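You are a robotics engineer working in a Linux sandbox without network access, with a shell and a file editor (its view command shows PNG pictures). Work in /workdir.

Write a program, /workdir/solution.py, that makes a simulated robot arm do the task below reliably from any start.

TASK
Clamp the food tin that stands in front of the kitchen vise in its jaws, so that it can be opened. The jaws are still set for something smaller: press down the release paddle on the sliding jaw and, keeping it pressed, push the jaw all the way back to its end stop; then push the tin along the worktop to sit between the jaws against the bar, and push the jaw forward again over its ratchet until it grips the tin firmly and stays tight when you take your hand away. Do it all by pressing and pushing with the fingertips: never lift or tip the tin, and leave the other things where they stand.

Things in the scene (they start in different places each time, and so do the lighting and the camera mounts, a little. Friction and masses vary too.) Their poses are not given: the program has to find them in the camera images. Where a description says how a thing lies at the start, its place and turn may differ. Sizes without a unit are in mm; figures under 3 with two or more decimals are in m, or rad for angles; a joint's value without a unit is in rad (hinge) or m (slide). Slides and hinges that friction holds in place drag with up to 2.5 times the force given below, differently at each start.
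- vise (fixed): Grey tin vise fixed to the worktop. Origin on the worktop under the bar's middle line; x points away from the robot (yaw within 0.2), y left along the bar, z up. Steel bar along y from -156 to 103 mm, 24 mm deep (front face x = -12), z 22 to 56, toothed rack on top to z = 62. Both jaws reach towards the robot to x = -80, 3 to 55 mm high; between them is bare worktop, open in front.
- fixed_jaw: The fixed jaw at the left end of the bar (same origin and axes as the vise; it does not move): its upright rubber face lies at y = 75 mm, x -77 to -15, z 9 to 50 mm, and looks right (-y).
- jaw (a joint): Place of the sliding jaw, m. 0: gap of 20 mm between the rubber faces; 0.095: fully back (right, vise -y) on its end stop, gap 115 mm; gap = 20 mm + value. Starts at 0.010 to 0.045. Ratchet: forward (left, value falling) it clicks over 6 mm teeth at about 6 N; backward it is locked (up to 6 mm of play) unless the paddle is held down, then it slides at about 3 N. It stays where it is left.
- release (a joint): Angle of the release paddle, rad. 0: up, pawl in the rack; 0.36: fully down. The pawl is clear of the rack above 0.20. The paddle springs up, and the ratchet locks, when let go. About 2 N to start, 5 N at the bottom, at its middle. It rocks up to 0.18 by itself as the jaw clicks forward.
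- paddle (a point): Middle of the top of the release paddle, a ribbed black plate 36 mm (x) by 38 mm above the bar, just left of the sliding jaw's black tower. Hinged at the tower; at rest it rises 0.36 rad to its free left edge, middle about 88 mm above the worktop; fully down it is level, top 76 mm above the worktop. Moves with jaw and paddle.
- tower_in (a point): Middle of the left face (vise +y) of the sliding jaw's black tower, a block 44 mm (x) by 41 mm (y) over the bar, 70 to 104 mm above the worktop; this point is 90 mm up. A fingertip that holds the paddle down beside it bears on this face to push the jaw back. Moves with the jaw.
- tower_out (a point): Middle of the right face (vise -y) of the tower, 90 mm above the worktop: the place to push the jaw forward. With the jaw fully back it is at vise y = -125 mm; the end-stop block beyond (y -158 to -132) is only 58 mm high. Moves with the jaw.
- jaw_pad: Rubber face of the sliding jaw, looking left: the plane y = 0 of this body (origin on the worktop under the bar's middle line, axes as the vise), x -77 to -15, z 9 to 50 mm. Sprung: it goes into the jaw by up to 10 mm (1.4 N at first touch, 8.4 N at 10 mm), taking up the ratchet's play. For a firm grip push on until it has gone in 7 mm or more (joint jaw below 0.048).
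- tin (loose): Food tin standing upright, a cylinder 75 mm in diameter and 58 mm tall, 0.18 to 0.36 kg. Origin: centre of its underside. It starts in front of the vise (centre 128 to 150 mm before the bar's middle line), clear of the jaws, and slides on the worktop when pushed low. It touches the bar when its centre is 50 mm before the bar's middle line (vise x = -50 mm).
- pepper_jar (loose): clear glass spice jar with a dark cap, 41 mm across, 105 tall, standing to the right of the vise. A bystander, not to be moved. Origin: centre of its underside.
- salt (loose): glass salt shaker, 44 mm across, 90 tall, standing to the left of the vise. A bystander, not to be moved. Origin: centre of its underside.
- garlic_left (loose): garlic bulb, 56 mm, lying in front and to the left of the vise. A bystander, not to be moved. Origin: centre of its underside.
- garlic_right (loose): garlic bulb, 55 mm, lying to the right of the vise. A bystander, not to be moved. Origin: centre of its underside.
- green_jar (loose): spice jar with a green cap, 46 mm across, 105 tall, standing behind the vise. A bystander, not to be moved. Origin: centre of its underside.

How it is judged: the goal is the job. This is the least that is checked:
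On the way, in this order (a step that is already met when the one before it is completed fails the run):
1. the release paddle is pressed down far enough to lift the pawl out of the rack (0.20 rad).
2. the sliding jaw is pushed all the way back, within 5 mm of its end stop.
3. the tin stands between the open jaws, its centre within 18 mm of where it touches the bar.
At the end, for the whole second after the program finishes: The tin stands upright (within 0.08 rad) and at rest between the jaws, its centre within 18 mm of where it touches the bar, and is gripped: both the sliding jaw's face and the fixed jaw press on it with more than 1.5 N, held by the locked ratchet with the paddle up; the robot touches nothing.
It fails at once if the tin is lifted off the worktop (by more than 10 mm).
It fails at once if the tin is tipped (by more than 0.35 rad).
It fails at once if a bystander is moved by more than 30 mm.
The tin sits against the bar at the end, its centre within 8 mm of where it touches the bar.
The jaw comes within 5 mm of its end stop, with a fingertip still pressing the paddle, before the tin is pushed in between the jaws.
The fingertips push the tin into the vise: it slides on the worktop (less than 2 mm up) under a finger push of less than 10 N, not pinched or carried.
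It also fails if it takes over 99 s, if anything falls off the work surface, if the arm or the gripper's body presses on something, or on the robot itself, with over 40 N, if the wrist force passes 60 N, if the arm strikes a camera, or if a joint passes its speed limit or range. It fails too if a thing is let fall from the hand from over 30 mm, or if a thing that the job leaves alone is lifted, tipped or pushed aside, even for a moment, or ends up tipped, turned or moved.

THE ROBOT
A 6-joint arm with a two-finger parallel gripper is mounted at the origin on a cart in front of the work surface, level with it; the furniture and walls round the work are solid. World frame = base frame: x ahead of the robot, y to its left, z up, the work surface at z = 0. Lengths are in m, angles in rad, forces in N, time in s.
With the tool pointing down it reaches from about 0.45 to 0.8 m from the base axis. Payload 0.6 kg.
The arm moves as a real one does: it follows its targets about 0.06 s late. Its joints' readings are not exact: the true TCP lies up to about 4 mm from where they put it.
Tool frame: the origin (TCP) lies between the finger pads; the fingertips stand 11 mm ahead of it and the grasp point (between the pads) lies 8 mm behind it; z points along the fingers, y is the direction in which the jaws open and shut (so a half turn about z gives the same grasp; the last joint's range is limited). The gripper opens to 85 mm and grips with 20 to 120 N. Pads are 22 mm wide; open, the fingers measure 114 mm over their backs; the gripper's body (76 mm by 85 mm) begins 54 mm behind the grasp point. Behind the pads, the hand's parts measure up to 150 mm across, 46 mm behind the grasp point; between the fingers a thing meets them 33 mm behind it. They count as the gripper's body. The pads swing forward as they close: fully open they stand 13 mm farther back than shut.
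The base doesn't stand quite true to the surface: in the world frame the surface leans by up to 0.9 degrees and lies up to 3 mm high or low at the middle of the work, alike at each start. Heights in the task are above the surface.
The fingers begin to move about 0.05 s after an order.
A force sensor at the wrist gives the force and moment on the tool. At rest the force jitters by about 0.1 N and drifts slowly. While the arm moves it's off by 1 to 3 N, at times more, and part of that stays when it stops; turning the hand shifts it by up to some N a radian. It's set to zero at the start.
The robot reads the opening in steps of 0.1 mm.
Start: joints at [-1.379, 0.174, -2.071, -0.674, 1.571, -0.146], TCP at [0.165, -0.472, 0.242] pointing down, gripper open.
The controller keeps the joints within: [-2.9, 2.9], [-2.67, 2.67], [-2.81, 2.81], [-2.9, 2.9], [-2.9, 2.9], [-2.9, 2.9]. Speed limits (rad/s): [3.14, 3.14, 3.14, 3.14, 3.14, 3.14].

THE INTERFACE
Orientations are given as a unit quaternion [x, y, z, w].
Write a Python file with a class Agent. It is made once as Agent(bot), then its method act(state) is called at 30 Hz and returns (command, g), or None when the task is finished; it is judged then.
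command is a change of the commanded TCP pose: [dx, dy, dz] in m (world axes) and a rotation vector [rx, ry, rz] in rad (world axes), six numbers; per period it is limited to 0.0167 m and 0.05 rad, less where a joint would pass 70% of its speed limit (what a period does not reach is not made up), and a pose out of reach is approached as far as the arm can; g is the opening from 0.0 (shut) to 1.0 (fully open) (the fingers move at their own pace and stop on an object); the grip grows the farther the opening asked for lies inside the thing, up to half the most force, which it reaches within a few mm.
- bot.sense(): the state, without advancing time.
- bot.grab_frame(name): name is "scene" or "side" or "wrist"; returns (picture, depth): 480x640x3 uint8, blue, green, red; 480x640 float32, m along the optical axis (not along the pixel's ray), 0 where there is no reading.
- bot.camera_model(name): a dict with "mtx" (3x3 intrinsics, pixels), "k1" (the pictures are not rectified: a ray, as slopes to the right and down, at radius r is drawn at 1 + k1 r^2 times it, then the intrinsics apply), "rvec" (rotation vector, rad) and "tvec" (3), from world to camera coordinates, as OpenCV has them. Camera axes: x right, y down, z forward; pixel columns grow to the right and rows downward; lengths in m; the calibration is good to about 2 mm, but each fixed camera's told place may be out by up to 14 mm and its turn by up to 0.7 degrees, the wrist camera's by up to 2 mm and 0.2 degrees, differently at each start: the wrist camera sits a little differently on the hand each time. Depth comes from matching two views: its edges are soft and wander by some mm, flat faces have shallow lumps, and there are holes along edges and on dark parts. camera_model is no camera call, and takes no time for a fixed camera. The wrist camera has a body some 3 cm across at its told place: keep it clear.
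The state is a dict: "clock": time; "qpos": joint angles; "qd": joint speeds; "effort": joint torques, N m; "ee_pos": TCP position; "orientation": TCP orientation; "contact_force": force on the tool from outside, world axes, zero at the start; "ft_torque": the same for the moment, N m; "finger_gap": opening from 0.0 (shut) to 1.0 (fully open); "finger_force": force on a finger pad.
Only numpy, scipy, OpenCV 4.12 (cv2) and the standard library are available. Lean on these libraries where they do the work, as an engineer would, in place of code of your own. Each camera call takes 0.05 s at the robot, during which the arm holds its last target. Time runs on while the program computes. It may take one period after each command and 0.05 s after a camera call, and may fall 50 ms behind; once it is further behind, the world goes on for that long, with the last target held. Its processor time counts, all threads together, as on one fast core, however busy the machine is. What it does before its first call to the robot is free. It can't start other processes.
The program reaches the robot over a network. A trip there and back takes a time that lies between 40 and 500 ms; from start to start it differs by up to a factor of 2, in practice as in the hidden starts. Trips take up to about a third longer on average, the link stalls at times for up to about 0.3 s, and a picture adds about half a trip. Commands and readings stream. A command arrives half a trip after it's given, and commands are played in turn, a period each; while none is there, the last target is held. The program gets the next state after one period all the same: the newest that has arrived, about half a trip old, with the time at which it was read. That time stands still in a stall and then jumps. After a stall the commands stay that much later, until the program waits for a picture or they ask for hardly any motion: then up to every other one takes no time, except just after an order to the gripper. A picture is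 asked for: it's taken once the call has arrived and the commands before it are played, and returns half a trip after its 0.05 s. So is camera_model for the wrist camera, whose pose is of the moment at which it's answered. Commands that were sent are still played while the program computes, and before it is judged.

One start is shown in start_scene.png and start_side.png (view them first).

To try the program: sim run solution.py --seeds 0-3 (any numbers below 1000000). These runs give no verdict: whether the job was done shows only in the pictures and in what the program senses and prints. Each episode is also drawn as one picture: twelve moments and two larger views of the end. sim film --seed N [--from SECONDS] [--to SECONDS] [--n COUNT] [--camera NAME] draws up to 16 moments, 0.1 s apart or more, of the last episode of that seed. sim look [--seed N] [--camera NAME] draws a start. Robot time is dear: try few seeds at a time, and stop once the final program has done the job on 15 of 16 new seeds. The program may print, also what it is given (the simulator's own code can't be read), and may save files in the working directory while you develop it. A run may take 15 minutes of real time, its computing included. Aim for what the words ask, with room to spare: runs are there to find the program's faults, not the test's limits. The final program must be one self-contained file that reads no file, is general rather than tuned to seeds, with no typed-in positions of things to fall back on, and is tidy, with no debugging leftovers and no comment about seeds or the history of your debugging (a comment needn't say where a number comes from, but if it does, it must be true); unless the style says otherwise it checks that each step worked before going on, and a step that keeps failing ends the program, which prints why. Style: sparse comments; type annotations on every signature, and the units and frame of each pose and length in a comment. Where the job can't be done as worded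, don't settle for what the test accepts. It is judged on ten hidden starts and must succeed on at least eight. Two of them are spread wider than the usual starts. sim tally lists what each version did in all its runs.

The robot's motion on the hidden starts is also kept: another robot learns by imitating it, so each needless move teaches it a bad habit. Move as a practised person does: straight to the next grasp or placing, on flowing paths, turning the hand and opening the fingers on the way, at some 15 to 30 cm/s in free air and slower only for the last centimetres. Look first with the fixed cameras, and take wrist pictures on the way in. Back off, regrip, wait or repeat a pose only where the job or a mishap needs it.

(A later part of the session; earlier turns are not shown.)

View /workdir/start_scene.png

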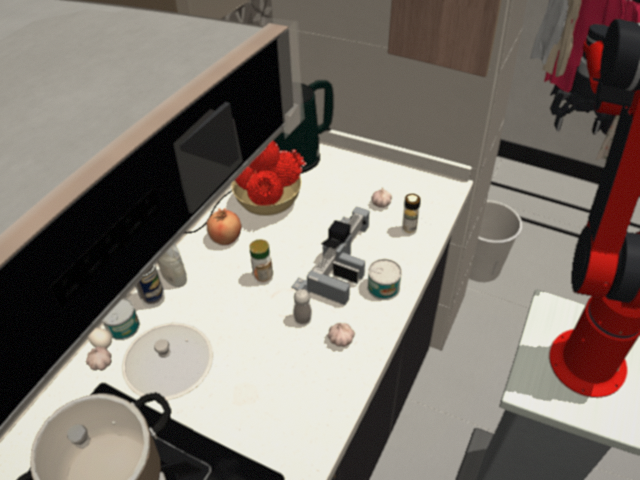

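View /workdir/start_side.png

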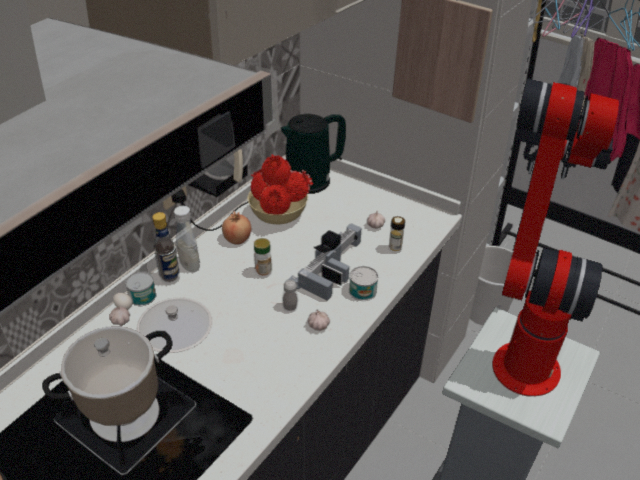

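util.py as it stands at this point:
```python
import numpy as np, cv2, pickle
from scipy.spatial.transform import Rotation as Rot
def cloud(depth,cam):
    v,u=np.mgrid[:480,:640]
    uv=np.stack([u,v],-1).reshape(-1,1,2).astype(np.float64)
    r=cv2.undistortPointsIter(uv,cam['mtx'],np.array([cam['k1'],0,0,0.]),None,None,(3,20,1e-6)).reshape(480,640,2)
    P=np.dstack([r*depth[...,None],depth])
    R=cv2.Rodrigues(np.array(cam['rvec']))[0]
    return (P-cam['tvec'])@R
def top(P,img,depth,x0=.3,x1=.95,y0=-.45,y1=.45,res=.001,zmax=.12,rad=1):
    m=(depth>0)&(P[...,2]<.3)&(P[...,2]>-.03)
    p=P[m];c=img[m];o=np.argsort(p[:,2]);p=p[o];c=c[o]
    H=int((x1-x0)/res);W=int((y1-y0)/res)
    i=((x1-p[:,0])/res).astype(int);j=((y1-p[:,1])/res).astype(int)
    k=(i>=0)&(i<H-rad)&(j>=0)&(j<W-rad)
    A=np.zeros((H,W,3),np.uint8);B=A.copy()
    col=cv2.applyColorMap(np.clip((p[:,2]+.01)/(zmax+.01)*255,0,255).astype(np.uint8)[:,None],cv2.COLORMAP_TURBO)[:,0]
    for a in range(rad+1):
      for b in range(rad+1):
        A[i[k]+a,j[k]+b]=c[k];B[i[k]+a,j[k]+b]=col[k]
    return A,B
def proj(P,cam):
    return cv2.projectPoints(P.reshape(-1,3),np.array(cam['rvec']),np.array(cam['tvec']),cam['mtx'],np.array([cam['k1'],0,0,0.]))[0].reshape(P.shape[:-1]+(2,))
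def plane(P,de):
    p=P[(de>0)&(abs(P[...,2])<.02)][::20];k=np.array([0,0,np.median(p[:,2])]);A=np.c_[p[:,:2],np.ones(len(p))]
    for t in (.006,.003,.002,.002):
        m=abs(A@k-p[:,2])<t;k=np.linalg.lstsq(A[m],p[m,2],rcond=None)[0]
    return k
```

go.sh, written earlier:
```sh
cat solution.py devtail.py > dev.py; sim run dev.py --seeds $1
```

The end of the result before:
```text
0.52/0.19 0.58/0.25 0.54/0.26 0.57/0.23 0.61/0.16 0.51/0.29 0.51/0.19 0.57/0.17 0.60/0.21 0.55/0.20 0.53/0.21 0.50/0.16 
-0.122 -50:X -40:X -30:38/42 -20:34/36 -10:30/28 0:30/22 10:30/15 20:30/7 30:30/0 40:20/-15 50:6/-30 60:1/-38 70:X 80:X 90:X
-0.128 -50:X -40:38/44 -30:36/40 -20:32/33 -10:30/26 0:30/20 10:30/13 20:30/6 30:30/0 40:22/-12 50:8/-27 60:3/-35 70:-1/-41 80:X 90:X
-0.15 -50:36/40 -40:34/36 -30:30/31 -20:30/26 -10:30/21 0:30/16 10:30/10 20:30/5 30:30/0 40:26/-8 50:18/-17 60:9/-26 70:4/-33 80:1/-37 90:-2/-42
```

```bash
cd /workdir; sim run solution.py --seeds 1000-1007
```

```text
seed 1000: ran (23.45 s, 0.53 s of it while the program computed)
  peaks (forces smoothed over 0.04 s; joint_speed as a share of its limit): {'wrist_N': 24.14, 'joint_speed': 0.4}
  printed:
    The tin is clamped against the bar.
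seed 1001: ran (26.16 s, 0.51 s of it while the program computed)
  peaks (forces smoothed over 0.04 s; joint_speed as a share of its limit): {'wrist_N': 34.53, 'joint_speed': 0.4}
  printed:
    The tin is clamped against the bar.
seed 1002: ran (27.94 s, 0.5 s of it while the program computed)
  peaks (forces smoothed over 0.04 s; joint_speed as a share of its limit): {'wrist_N': 32.61, 'joint_speed': 0.39}
  printed:
    The tin is clamped against the bar.
seed 1003: ran (24.19 s, 0.53 s of it while the program computed)
  peaks (forces smoothed over 0.04 s; joint_speed as a share of its limit): {'wrist_N': 29.52, 'joint_speed': 0.37}
  printed:
    The tin is clamped against the bar.
seed 1004: ran (25.54 s, 0.47 s of it while the program computed)
  peaks (forces smoothed over 0.04 s; joint_speed as a share of its limit): {'wrist_N': 34.17, 'joint_speed': 0.46}
  printed:
    The tin is clamped against the bar.
seed 1005: ran (24.07 s, 0.46 s of it while the program computed)
  peaks (forces smoothed over 0.04 s; joint_speed as a share of its limit): {'wrist_N': 24.19, 'joint_speed': 0.43}
  printed:
    The tin is clamped against the bar.
seed 1006: ran (25.36 s, 0.5 s of it while the program computed)
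  peaks (forces smoothed over 0.04 s; joint_speed as a share of its limit): {'wrist_N': 25.77, 'joint_speed': 0.36}
  printed:
    The tin is clamped against the bar.
seed 1007: ran (26.22 s, 0.47 s of it while the program computed)
  peaks (forces smoothed over 0.04 s; joint_speed as a share of its limit): {'wrist_N': 24.53, 'joint_speed': 0.38}
  printed:
    The tin is clamped against the bar.
seed 1000 drawn, picture: /workdir/pics/film_27_1000.png
seed 1001 drawn, picture: /workdir/pics/film_27_1001.png
seed 1002 drawn, picture: /workdir/pics/film_27_1002.png
seed 1003 drawn, picture: /workdir/pics/film_27_1003.png
seed 1004 drawn, picture: /workdir/pics/film_27_1004.png
seed 1005 drawn, picture: /workdir/pics/film_27_1005.png
seed 1006 drawn, picture: /workdir/pics/film_27_1006.png
seed 1007 drawn, picture: /workdir/pics/film_27_1007.png
8 run
```

```bash
cd /workdir; cat > sheet.py <<'E'
import cv2,glob,sys,numpy as np
T=[]
for s in range(int(sys.argv[1]),int(sys.argv[1])+8):
    a=cv2.imread(glob.glob('pics/film_*_%d.png'%s)[0])
    w=cv2.resize(a[675:1125,60:460],(400,450))
    f=lambda t:cv2.resize(t[65:185,90:215],(234,225),interpolation=cv2.INTER_CUBIC)
    t=np.hstack([w,np.vstack([f(a[:225,:300]),f(a[450:675,900:])])]);cv2.putText(t,str(s),(5,25),0,.8,(0,0,255),2);T.append(t)
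T.append(T[0]*0)
cv2.imwrite('a.png',np.vstack([np.hstack(T[i:i+3]) for i in (0,3,6)]))
E
python3 sheet.py 1000
```

View /workdir/a.png

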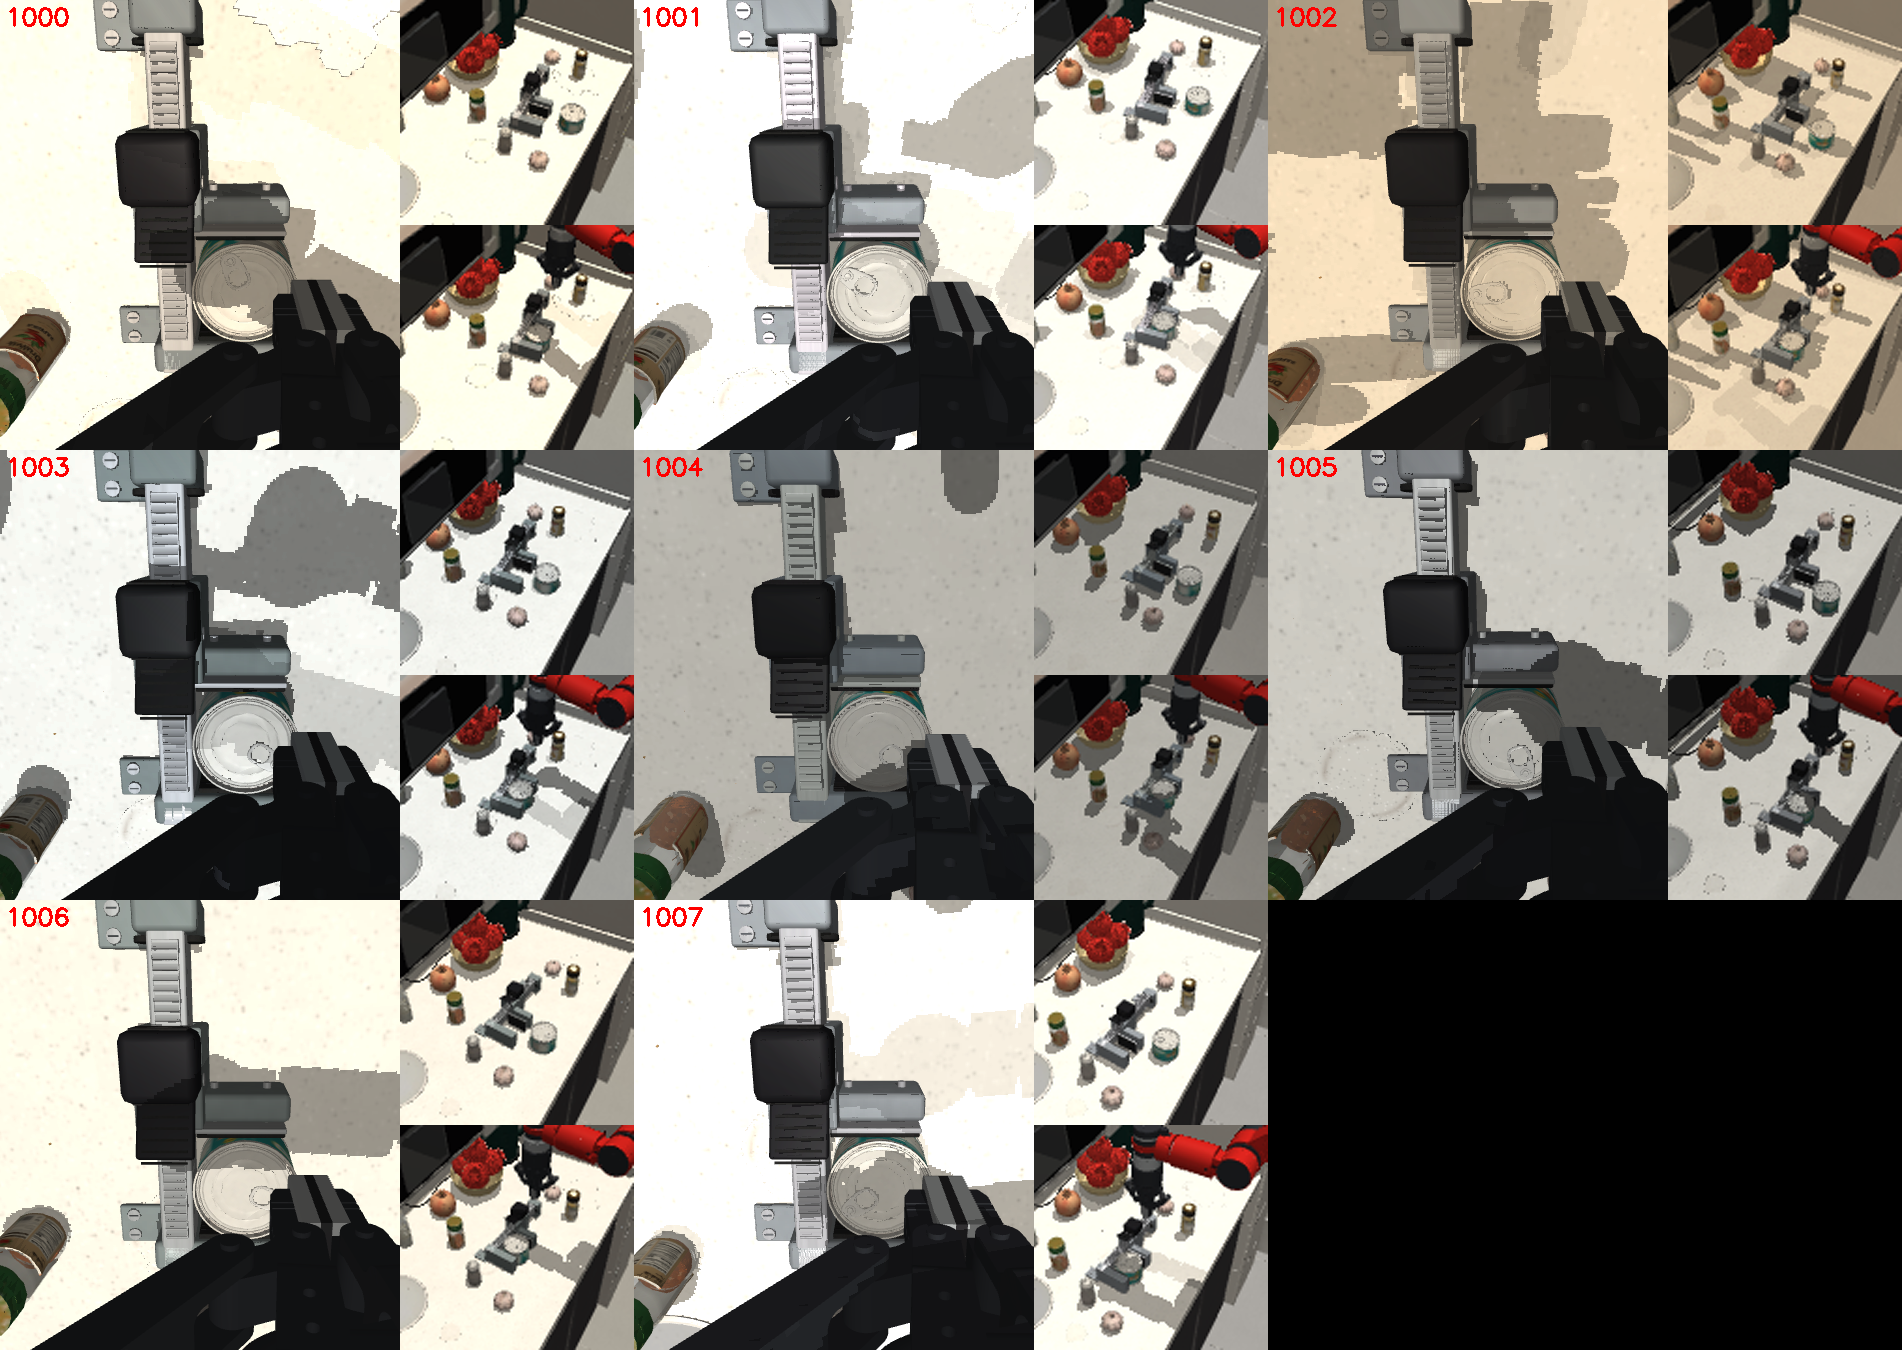

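```bash
cd /workdir; sim run solution.py --seeds 1008-1015 | grep -v drawn; python3 sheet.py 1008; sim tally
```

View /workdir/a.png

```text
seed 1008: ran (25.13 s, 0.47 s of it while the program computed)
  peaks (forces smoothed over 0.04 s; joint_speed as a share of its limit): {'wrist_N': 23.88, 'joint_speed': 0.38}
  printed:
    The tin is clamped against the bar.
seed 1009: ran (27.37 s, 0.47 s of it while the program computed)
  peaks (forces smoothed over 0.04 s; joint_speed as a share of its limit): {'wrist_N': 27.44, 'joint_speed': 0.36}
  printed:
    The tin is clamped against the bar.
seed 1010: ran (25.55 s, 0.45 s of it while the program computed)
  peaks (forces smoothed over 0.04 s; joint_speed as a share of its limit): {'wrist_N': 30.41, 'joint_speed': 0.36}
  printed:
    The tin is clamped against the bar.
seed 1011: ran (23.63 s, 0.48 s of it while the program computed)
  peaks (forces smoothed over 0.04 s; joint_speed as a share of its limit): {'wrist_N': 40.49, 'joint_speed': 0.45}
  printed:
    The tin is clamped against the bar.
seed 1012: ran (24.28 s, 0.49 s of it while the program computed)
  peaks (forces smoothed over 0.04 s; joint_speed as a share of its limit): {'wrist_N': 21.83, 'joint_speed': 0.38}
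  printed:
    The tin is clamped against the bar.
seed 1013: ran (23.41 s, 0.47 s of it while the program computed)
  peaks (forces smoothed over 0.04 s; joint_speed as a share of its limit): {'wrist_N': 27.95, 'joint_speed': 0.38}
  printed:
    The tin is clamped against the bar.
seed 1014: ran (24.64 s, 0.47 s of it while the program computed)
  peaks (forces smoothed over 0.04 s; joint_speed as a share of its limit): {'wrist_N': 41.43, 'joint_speed': 0.4}
  printed:
    The tin is clamped against the bar.
seed 1015: ran (24.97 s, 0.51 s of it while the program computed)
  peaks (forces smoothed over 0.04 s; joint_speed as a share of its limit): {'wrist_N': 21.22, 'joint_speed': 0.36}
  printed:
    The tin is clamped against the bar.
8 run
version 1, probe.py: 3 runs, on seeds 0-2; peak wrist force 0 N, highest fall 0 mm, largest shift of a thing to be left alone 0 mm
version 2, probe.py: 1 runs, on seeds 0; peak wrist force 1 N, highest fall 0 mm, largest shift of a thing to be left alone 0 mm
version 3, probe.py: 1 runs, on seeds 0; peak wrist force 19 N, highest fall 0 mm, largest shift of a thing to be left alone 0 mm
version 4, dev.py: 1 runs, on seeds 0; peak wrist force 21 N, highest fall 0 mm, largest shift of a thing to be left alone 0 mm
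version 5, dev.py: 1 runs, on seeds 0; peak wrist force 28 N, highest fall 0 mm, largest shift of a thing to be left alone 0 mm
version 6, dev.py: 3 runs, on seeds 0-2; peak wrist force 28 N, highest fall 0 mm, largest shift of a thing to be left alone 0 mm
version 7, dev.py: 4 runs, on seeds 3-6; peak wrist force 30 N, highest fall 0 mm, largest shift of a thing to be left alone 0 mm
version 8, dev.py: 5 runs, on seeds 7-11; peak wrist force 29 N, highest fall 0 mm, largest shift of a thing to be left alone 0 mm
version 9, solution.py as it stands: 16 runs, on seeds 1000-1015; peak wrist force 41 N, highest fall 0 mm, largest shift of a thing to be left alone 0 mm
```

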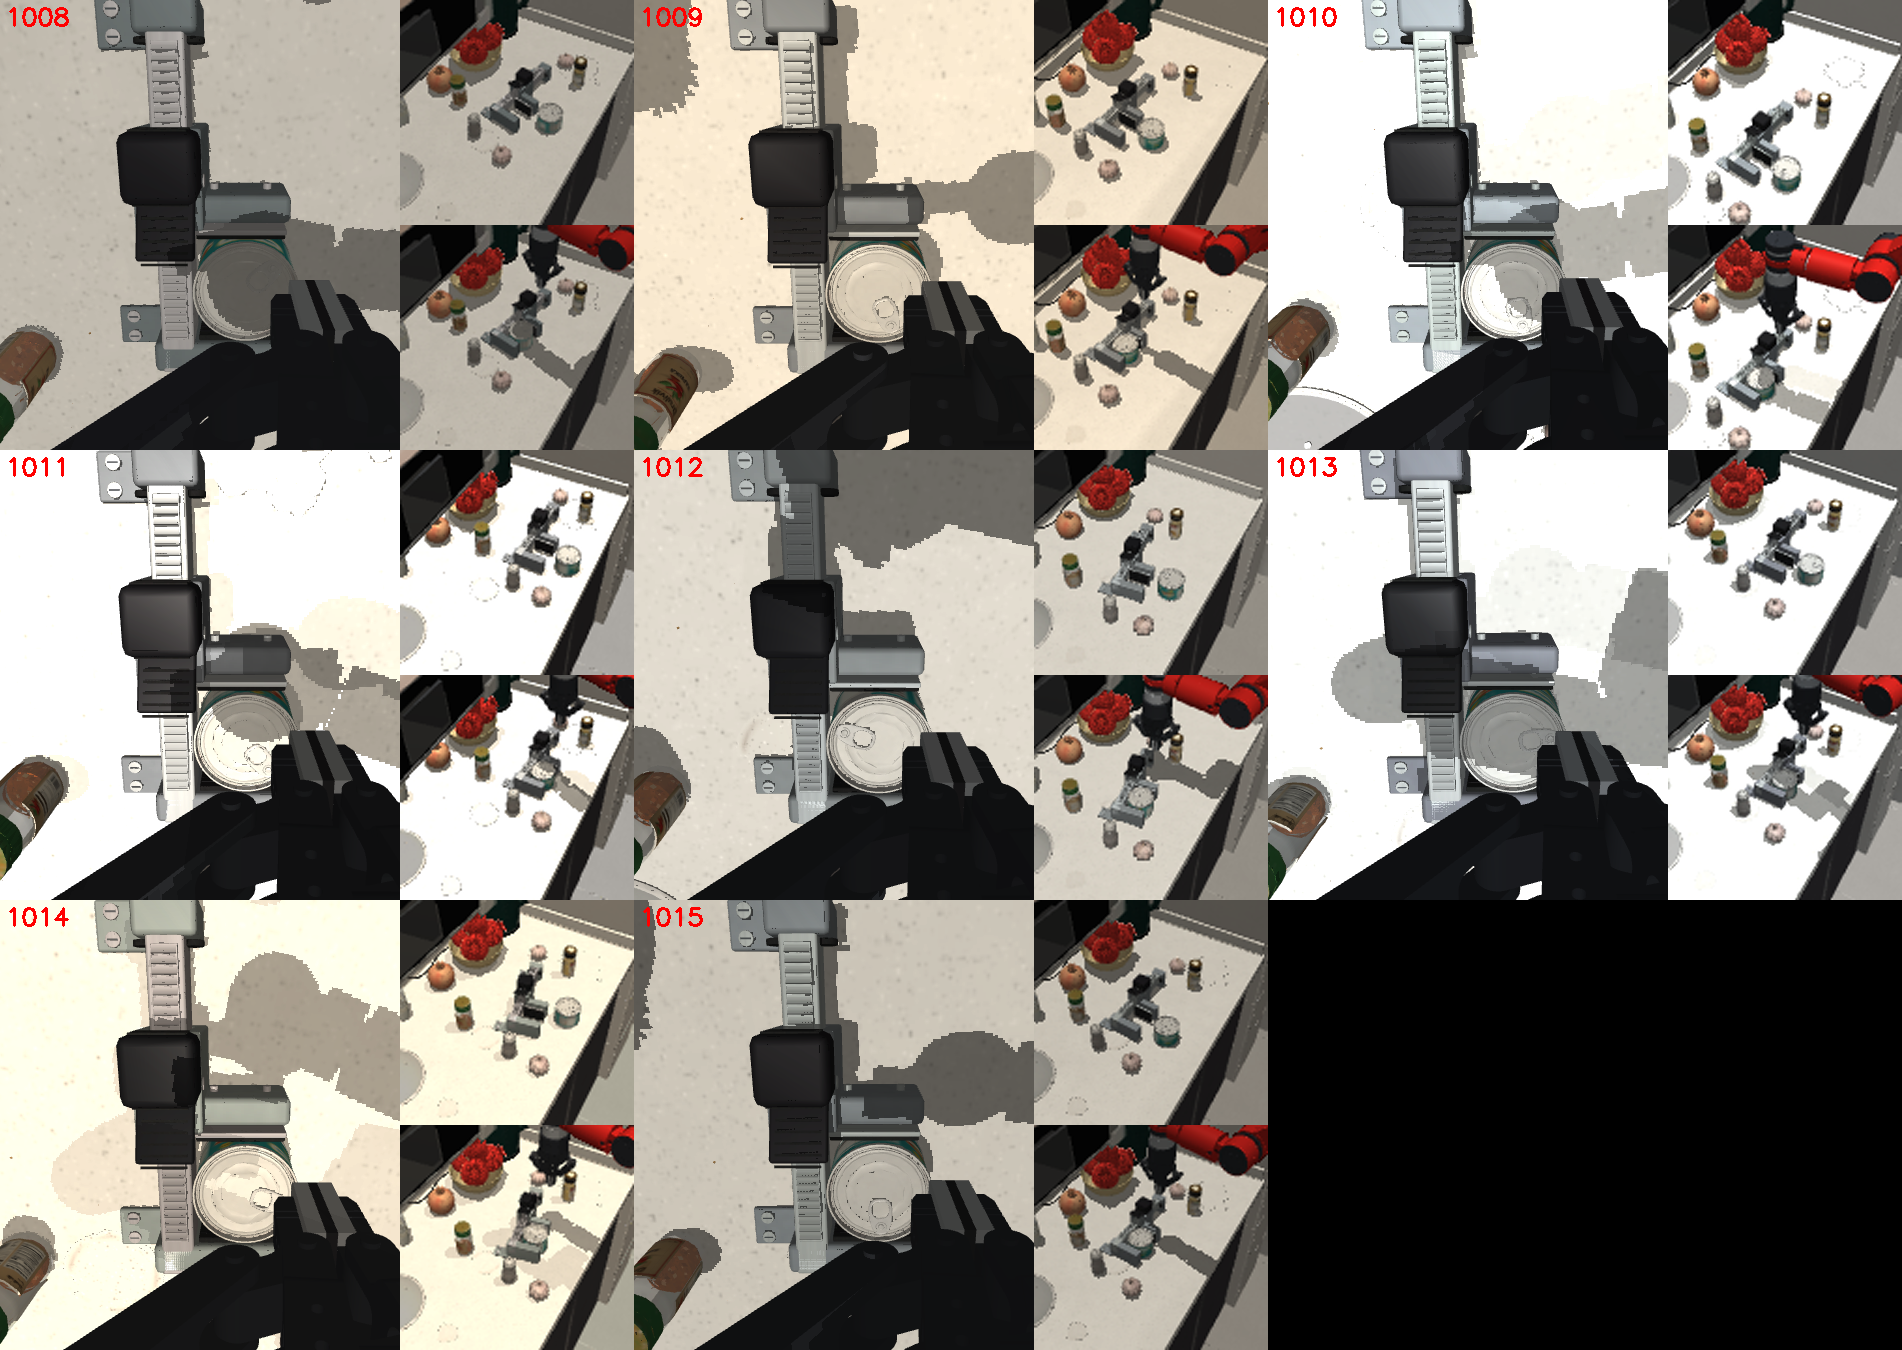

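```bash
cd /workdir; mv data/r*.pkl old; sh go.sh 1011 | grep -v "mount err"; sh go.sh 1014 | grep -v "mount err"; for f in data/r*.pkl; do k=$(basename $f .pkl | cut -c2-); echo $k; python3 - <<E
from util import *
np.set_printoptions(precision=1,suppress=True,linewidth=170,floatmode='fixed')
d=pickle.load(open('$f','rb'));L=d['log'];o,q,j,t=d['lay'][1];V=Rot.from_quat(q).inv()
i=int(np.argmax([np.linalg.norm(l[0]['contact_force']) for l in L]))
for st,p,ph,n in L[i-44:i+14:2]:
    tip=st['ee_pos']+Rot.from_quat(st['orientation']).apply([0,0,.011]);print(ph,'%.2f'%st['clock'],V.apply(p-o)*1000,V.apply(tip-o)*1000,V.apply(st['contact_force']))
E
done
```

```text
seed 1011: ran (23.67 s, 0.5 s of it while the program computed)
  peaks (forces smoothed over 0.04 s; joint_speed as a share of its limit): {'wrist_N': 40.04, 'joint_speed': 0.45}
  printed:
    fixed t=0.1 [610. -98.   0.] [-0. -0.  0.] jaw 34.0 tin [-134.   42.]
    wrist t=3.7 [ 599.5 -109.1    2.5] [-0.0106 -0.003  -0.0344] jaw 34.9 tin [-134.3   37.7]
        open True t=6.5 [ 0.7 -9.2 72.4] [1.6 2.6 8.5] 
        open True t=8.0 [  1.1 -66.9  72.3] [-6.4 13.4 19.4] 
    wrist t=10.8 [ 598.4 -109.4    2.2] [-0.0103 -0.0061 -0.0354] jaw 94.4 tin [-133.3   37.9]
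        seat True t=16.0 [-96.7  32.6  24.2] [-1.7  0.2  0.4] goal y 25.5 short -0.74
        close True t=20.2 [ -0.3 -87.8  84.9] [  4.  -11.8  -6. ] 
    wrist t=22.3 [ 597.7 -109.7    2.1] [-0.01   -0.002  -0.0318] jaw 47.8 tin [-48.3  39.6]
    The tin is clamped against the bar.
        peak open 14.2    peak open 40.6    peak seat 3.5    peak close 19.0 key 56334
seed 1011 drawn, picture: /workdir/pics/film_36_1011.png
1 run
seed 1014: ran (24.45 s, 0.46 s of it while the program computed)
  peaks (forces smoothed over 0.04 s; joint_speed as a share of its limit): {'wrist_N': 42.22, 'joint_speed': 0.4}
  printed:
    fixed t=0.1 [610. -50.  -0.] [-0.   -0.    0.21] jaw 8.0 tin [-138.   10.]
    wrist t=4.0 [612.9 -33.2   0.6] [-0.008  -0.0059  0.1896] jaw 18.2 tin [-138.5    0.2]
        open True t=6.8 [ 1.5  7.7 73.2] [-0.   3.6  9.1] 
        open True t=8.6 [  1.8 -67.6  73.4] [-5.2 12.7 17.5] 
    wrist t=11.8 [612.8 -34.5   0.1] [-0.0066 -0.0014  0.1858] jaw 95.7 tin [-139.    -0.3]
        seat True t=16.5 [-95.4  14.1  24.1] [-2.  -0.3  1.7] goal y 29.5 short -0.05
        close True t=20.9 [ -0.9 -87.9  84.7] [  6.4 -15.7  -9.1] 
    wrist t=23.0 [612.2 -34.6   0.4] [-0.0071 -0.0052  0.1883] jaw 48.2 tin [-49.2  39.8]
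    The tin is clamped against the bar.
        peak open 16.4    peak open 42.6    peak seat 5.1    peak close 26.7 key 54021
seed 1014 drawn, picture: /workdir/pics/film_37_1014.png
1 run
54021
open 7.48 [ -0.0 -22.2  71.7] [ 1.5  1.6 73.2] [1.1 4.5 9.2]
open 7.55 [  0.0 -26.9  71.7] [ 1.4 -2.3 73.3] [2.2 4.0 7.7]
open 7.62 [  0.0 -31.5  71.7] [ 1.5 -7.1 73.3] [2.9 4.0 7.3]
open 7.68 [ -0.0 -36.2  71.7] [  1.4 -11.9  73.3] [2.4 4.4 6.7]
open 7.75 [  0.0 -40.9  71.7] [  1.5 -16.6  73.3] [2.4 4.1 7.3]
open 7.81 [  0.0 -45.5  71.7] [  1.5 -20.7  73.4] [2.1 3.9 7.9]
open 7.88 [ -0.0 -50.2  71.7] [  1.5 -26.0  73.4] [2.2 4.2 8.2]
open 7.96 [  0.0 -54.9  71.7] [  1.5 -31.3  73.4] [2.1 4.4 8.1]
open 8.03 [  0.0 -59.3  71.7] [  1.5 -35.9  73.4] [1.9 4.3 8.0]
open 8.08 [  0.0 -63.2  71.7] [  1.5 -40.0  73.4] [1.8 4.2 8.3]
open 8.15 [ -0.0 -66.3  71.7] [  1.5 -44.7  73.5] [1.9 4.3 8.1]
open 8.22 [  0.0 -68.6  71.7] [  1.5 -49.4  73.5] [1.8 4.5 8.6]
open 8.28 [  0.0 -70.7  71.7] [  1.6 -54.1  73.5] [2.2 4.2 8.5]
open 8.34 [  0.0 -72.6  71.7] [  1.6 -58.1  73.5] [1.8 3.8 8.5]
open 8.42 [ -0.0 -74.2  71.7] [  1.6 -62.8  73.5] [2.4 3.7 8.3]
open 8.48 [ -0.0 -75.4  71.7] [  1.6 -66.2  73.6] [2.1 3.9 8.4]
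open 8.54 [  0.0 -76.2  71.7] [  1.7 -67.5  73.5] [-0.5  8.4 12.6]
go 8.62 [  0.0 -76.5  71.7] [  1.8 -67.6  73.4] [-5.3 12.7 17.5]
go 8.68 [  0.1 -76.3  71.8] [  2.0 -67.7  73.4] [-9.0 17.2 21.5]
go 8.75 [  0.3 -75.4  72.2] [  2.1 -67.8  73.3] [-12.1  20.5  25.1]
go 8.81 [  0.7 -73.6  73.1] [  2.1 -67.8  73.3] [-14.3  22.8  27.3]
go 8.87 [  1.2 -71.4  75.4] [  2.2 -67.9  73.2] [-15.8  24.4  28.8]
go 8.95 [  1.6 -69.4  80.8] [  2.2 -67.9  73.2] [-16.8  25.5  29.8]
go 9.01 [  1.8 -67.9  90.0] [  2.2 -67.9  73.2] [-16.6  25.2  29.7]
go 9.08 [  1.6 -66.7 101.6] [  2.2 -67.8  73.2] [-16.0  23.7  29.0]
go 9.15 [  0.4 -65.3 112.1] [  2.0 -67.8  73.4] [-11.0  18.4  21.7]
go 9.22 [ -2.1 -63.2 119.2] [  1.6 -67.8  73.9] [1.1 8.9 6.8]
go 9.28 [ -6.1 -60.6 123.1] [  0.4 -69.9  77.5] [ 2.6 -0.7  1.8]
go 9.34 [-10.6 -57.7 125.4] [ -1.6 -69.9  82.9] [ 0.3 -0.3 -0.2]
56334
open 6.88 [  0.0 -23.8  70.9] [  0.8 -10.2  72.3] [-2.8  2.6 13.1]
open 6.95 [  0.0 -28.5  70.9] [  0.8 -10.5  72.3] [-2.4  2.6 12.7]
open 7.01 [  0.0 -33.2  70.9] [  0.8 -11.0  72.3] [-1.3  3.2 12.0]
open 7.08 [  0.0 -37.8  70.9] [  0.7 -13.3  72.3] [-0.0  3.1 10.1]
open 7.15 [ -0.0 -42.5  70.9] [  0.7 -17.5  72.4] [ 0.2  2.8 10.3]
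open 7.21 [  0.0 -47.2  70.9] [  0.7 -21.6  72.3] [ 0.1  3.0 10.0]
open 7.28 [ -0.0 -51.8  70.9] [  0.7 -27.0  72.4] [0.6 3.7 9.8]
open 7.33 [  0.0 -56.5  70.9] [  0.8 -30.5  72.4] [ 0.8  3.9 10.0]
open 7.41 [  0.0 -60.8  70.9] [  0.8 -35.8  72.4] [1.1 3.6 9.9]
open 7.47 [  0.0 -64.4  70.9] [  0.8 -40.4  72.4] [ 1.0  3.4 10.2]
open 7.53 [  0.0 -67.2  70.9] [  0.8 -44.0  72.4] [1.0 3.4 9.7]
open 7.62 [  0.0 -69.4  70.9] [  0.9 -50.4  72.5] [ 1.8  2.9 10.0]
open 7.68 [  0.0 -71.3  70.9] [  0.8 -55.0  72.4] [1.9 3.3 9.7]
open 7.74 [  0.0 -73.2  70.9] [  0.8 -59.0  72.5] [ 1.8  2.8 10.0]
open 7.82 [  0.0 -74.6  70.9] [  0.9 -63.6  72.5] [2.1 2.6 9.8]
open 7.88 [  0.0 -75.7  70.9] [  0.9 -66.5  72.5] [1.9 2.4 9.3]
open 7.94 [  0.0 -76.4  70.9] [  1.0 -66.8  72.4] [-2.8  8.6 14.6]
go 8.02 [  0.0 -76.8  70.9] [  1.1 -66.9  72.3] [-6.6 13.3 19.1]
go 8.08 [  0.0 -76.5  71.0] [  1.2 -66.9  72.3] [-9.5 16.7 22.3]
go 8.14 [  0.2 -75.6  71.4] [  1.3 -67.0  72.3] [-11.5  19.5  24.6]
go 8.20 [  0.4 -73.7  72.1] [  1.3 -67.1  72.3] [-13.0  21.3  26.5]
go 8.28 [  0.7 -71.4  73.9] [  1.4 -67.1  72.2] [-14.7  23.1  28.2]
go 8.35 [  0.9 -69.1  78.4] [  1.5 -67.1  72.3] [-15.3  23.9  28.8]
go 8.41 [  1.1 -67.5  86.7] [  1.4 -67.1  72.2] [-15.0  23.4  28.8]
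go 8.47 [  1.0 -66.2  98.1] [  1.4 -67.0  72.2] [-14.3  22.0  28.0]
go 8.54 [ -0.1 -64.6 109.4] [  1.2 -67.0  72.4] [-9.3 16.7 20.5]
go 8.61 [ -3.0 -61.6 117.9] [  0.8 -67.4  72.9] [2.0 6.7 5.9]
go 8.68 [ -7.8 -57.3 123.1] [ -0.9 -69.6  75.6] [2.7 0.1 1.6]
go 8.74 [-13.9 -52.1 126.3] [ -3.1 -69.1  81.4] [ 0.1  0.0 -1.4]
```

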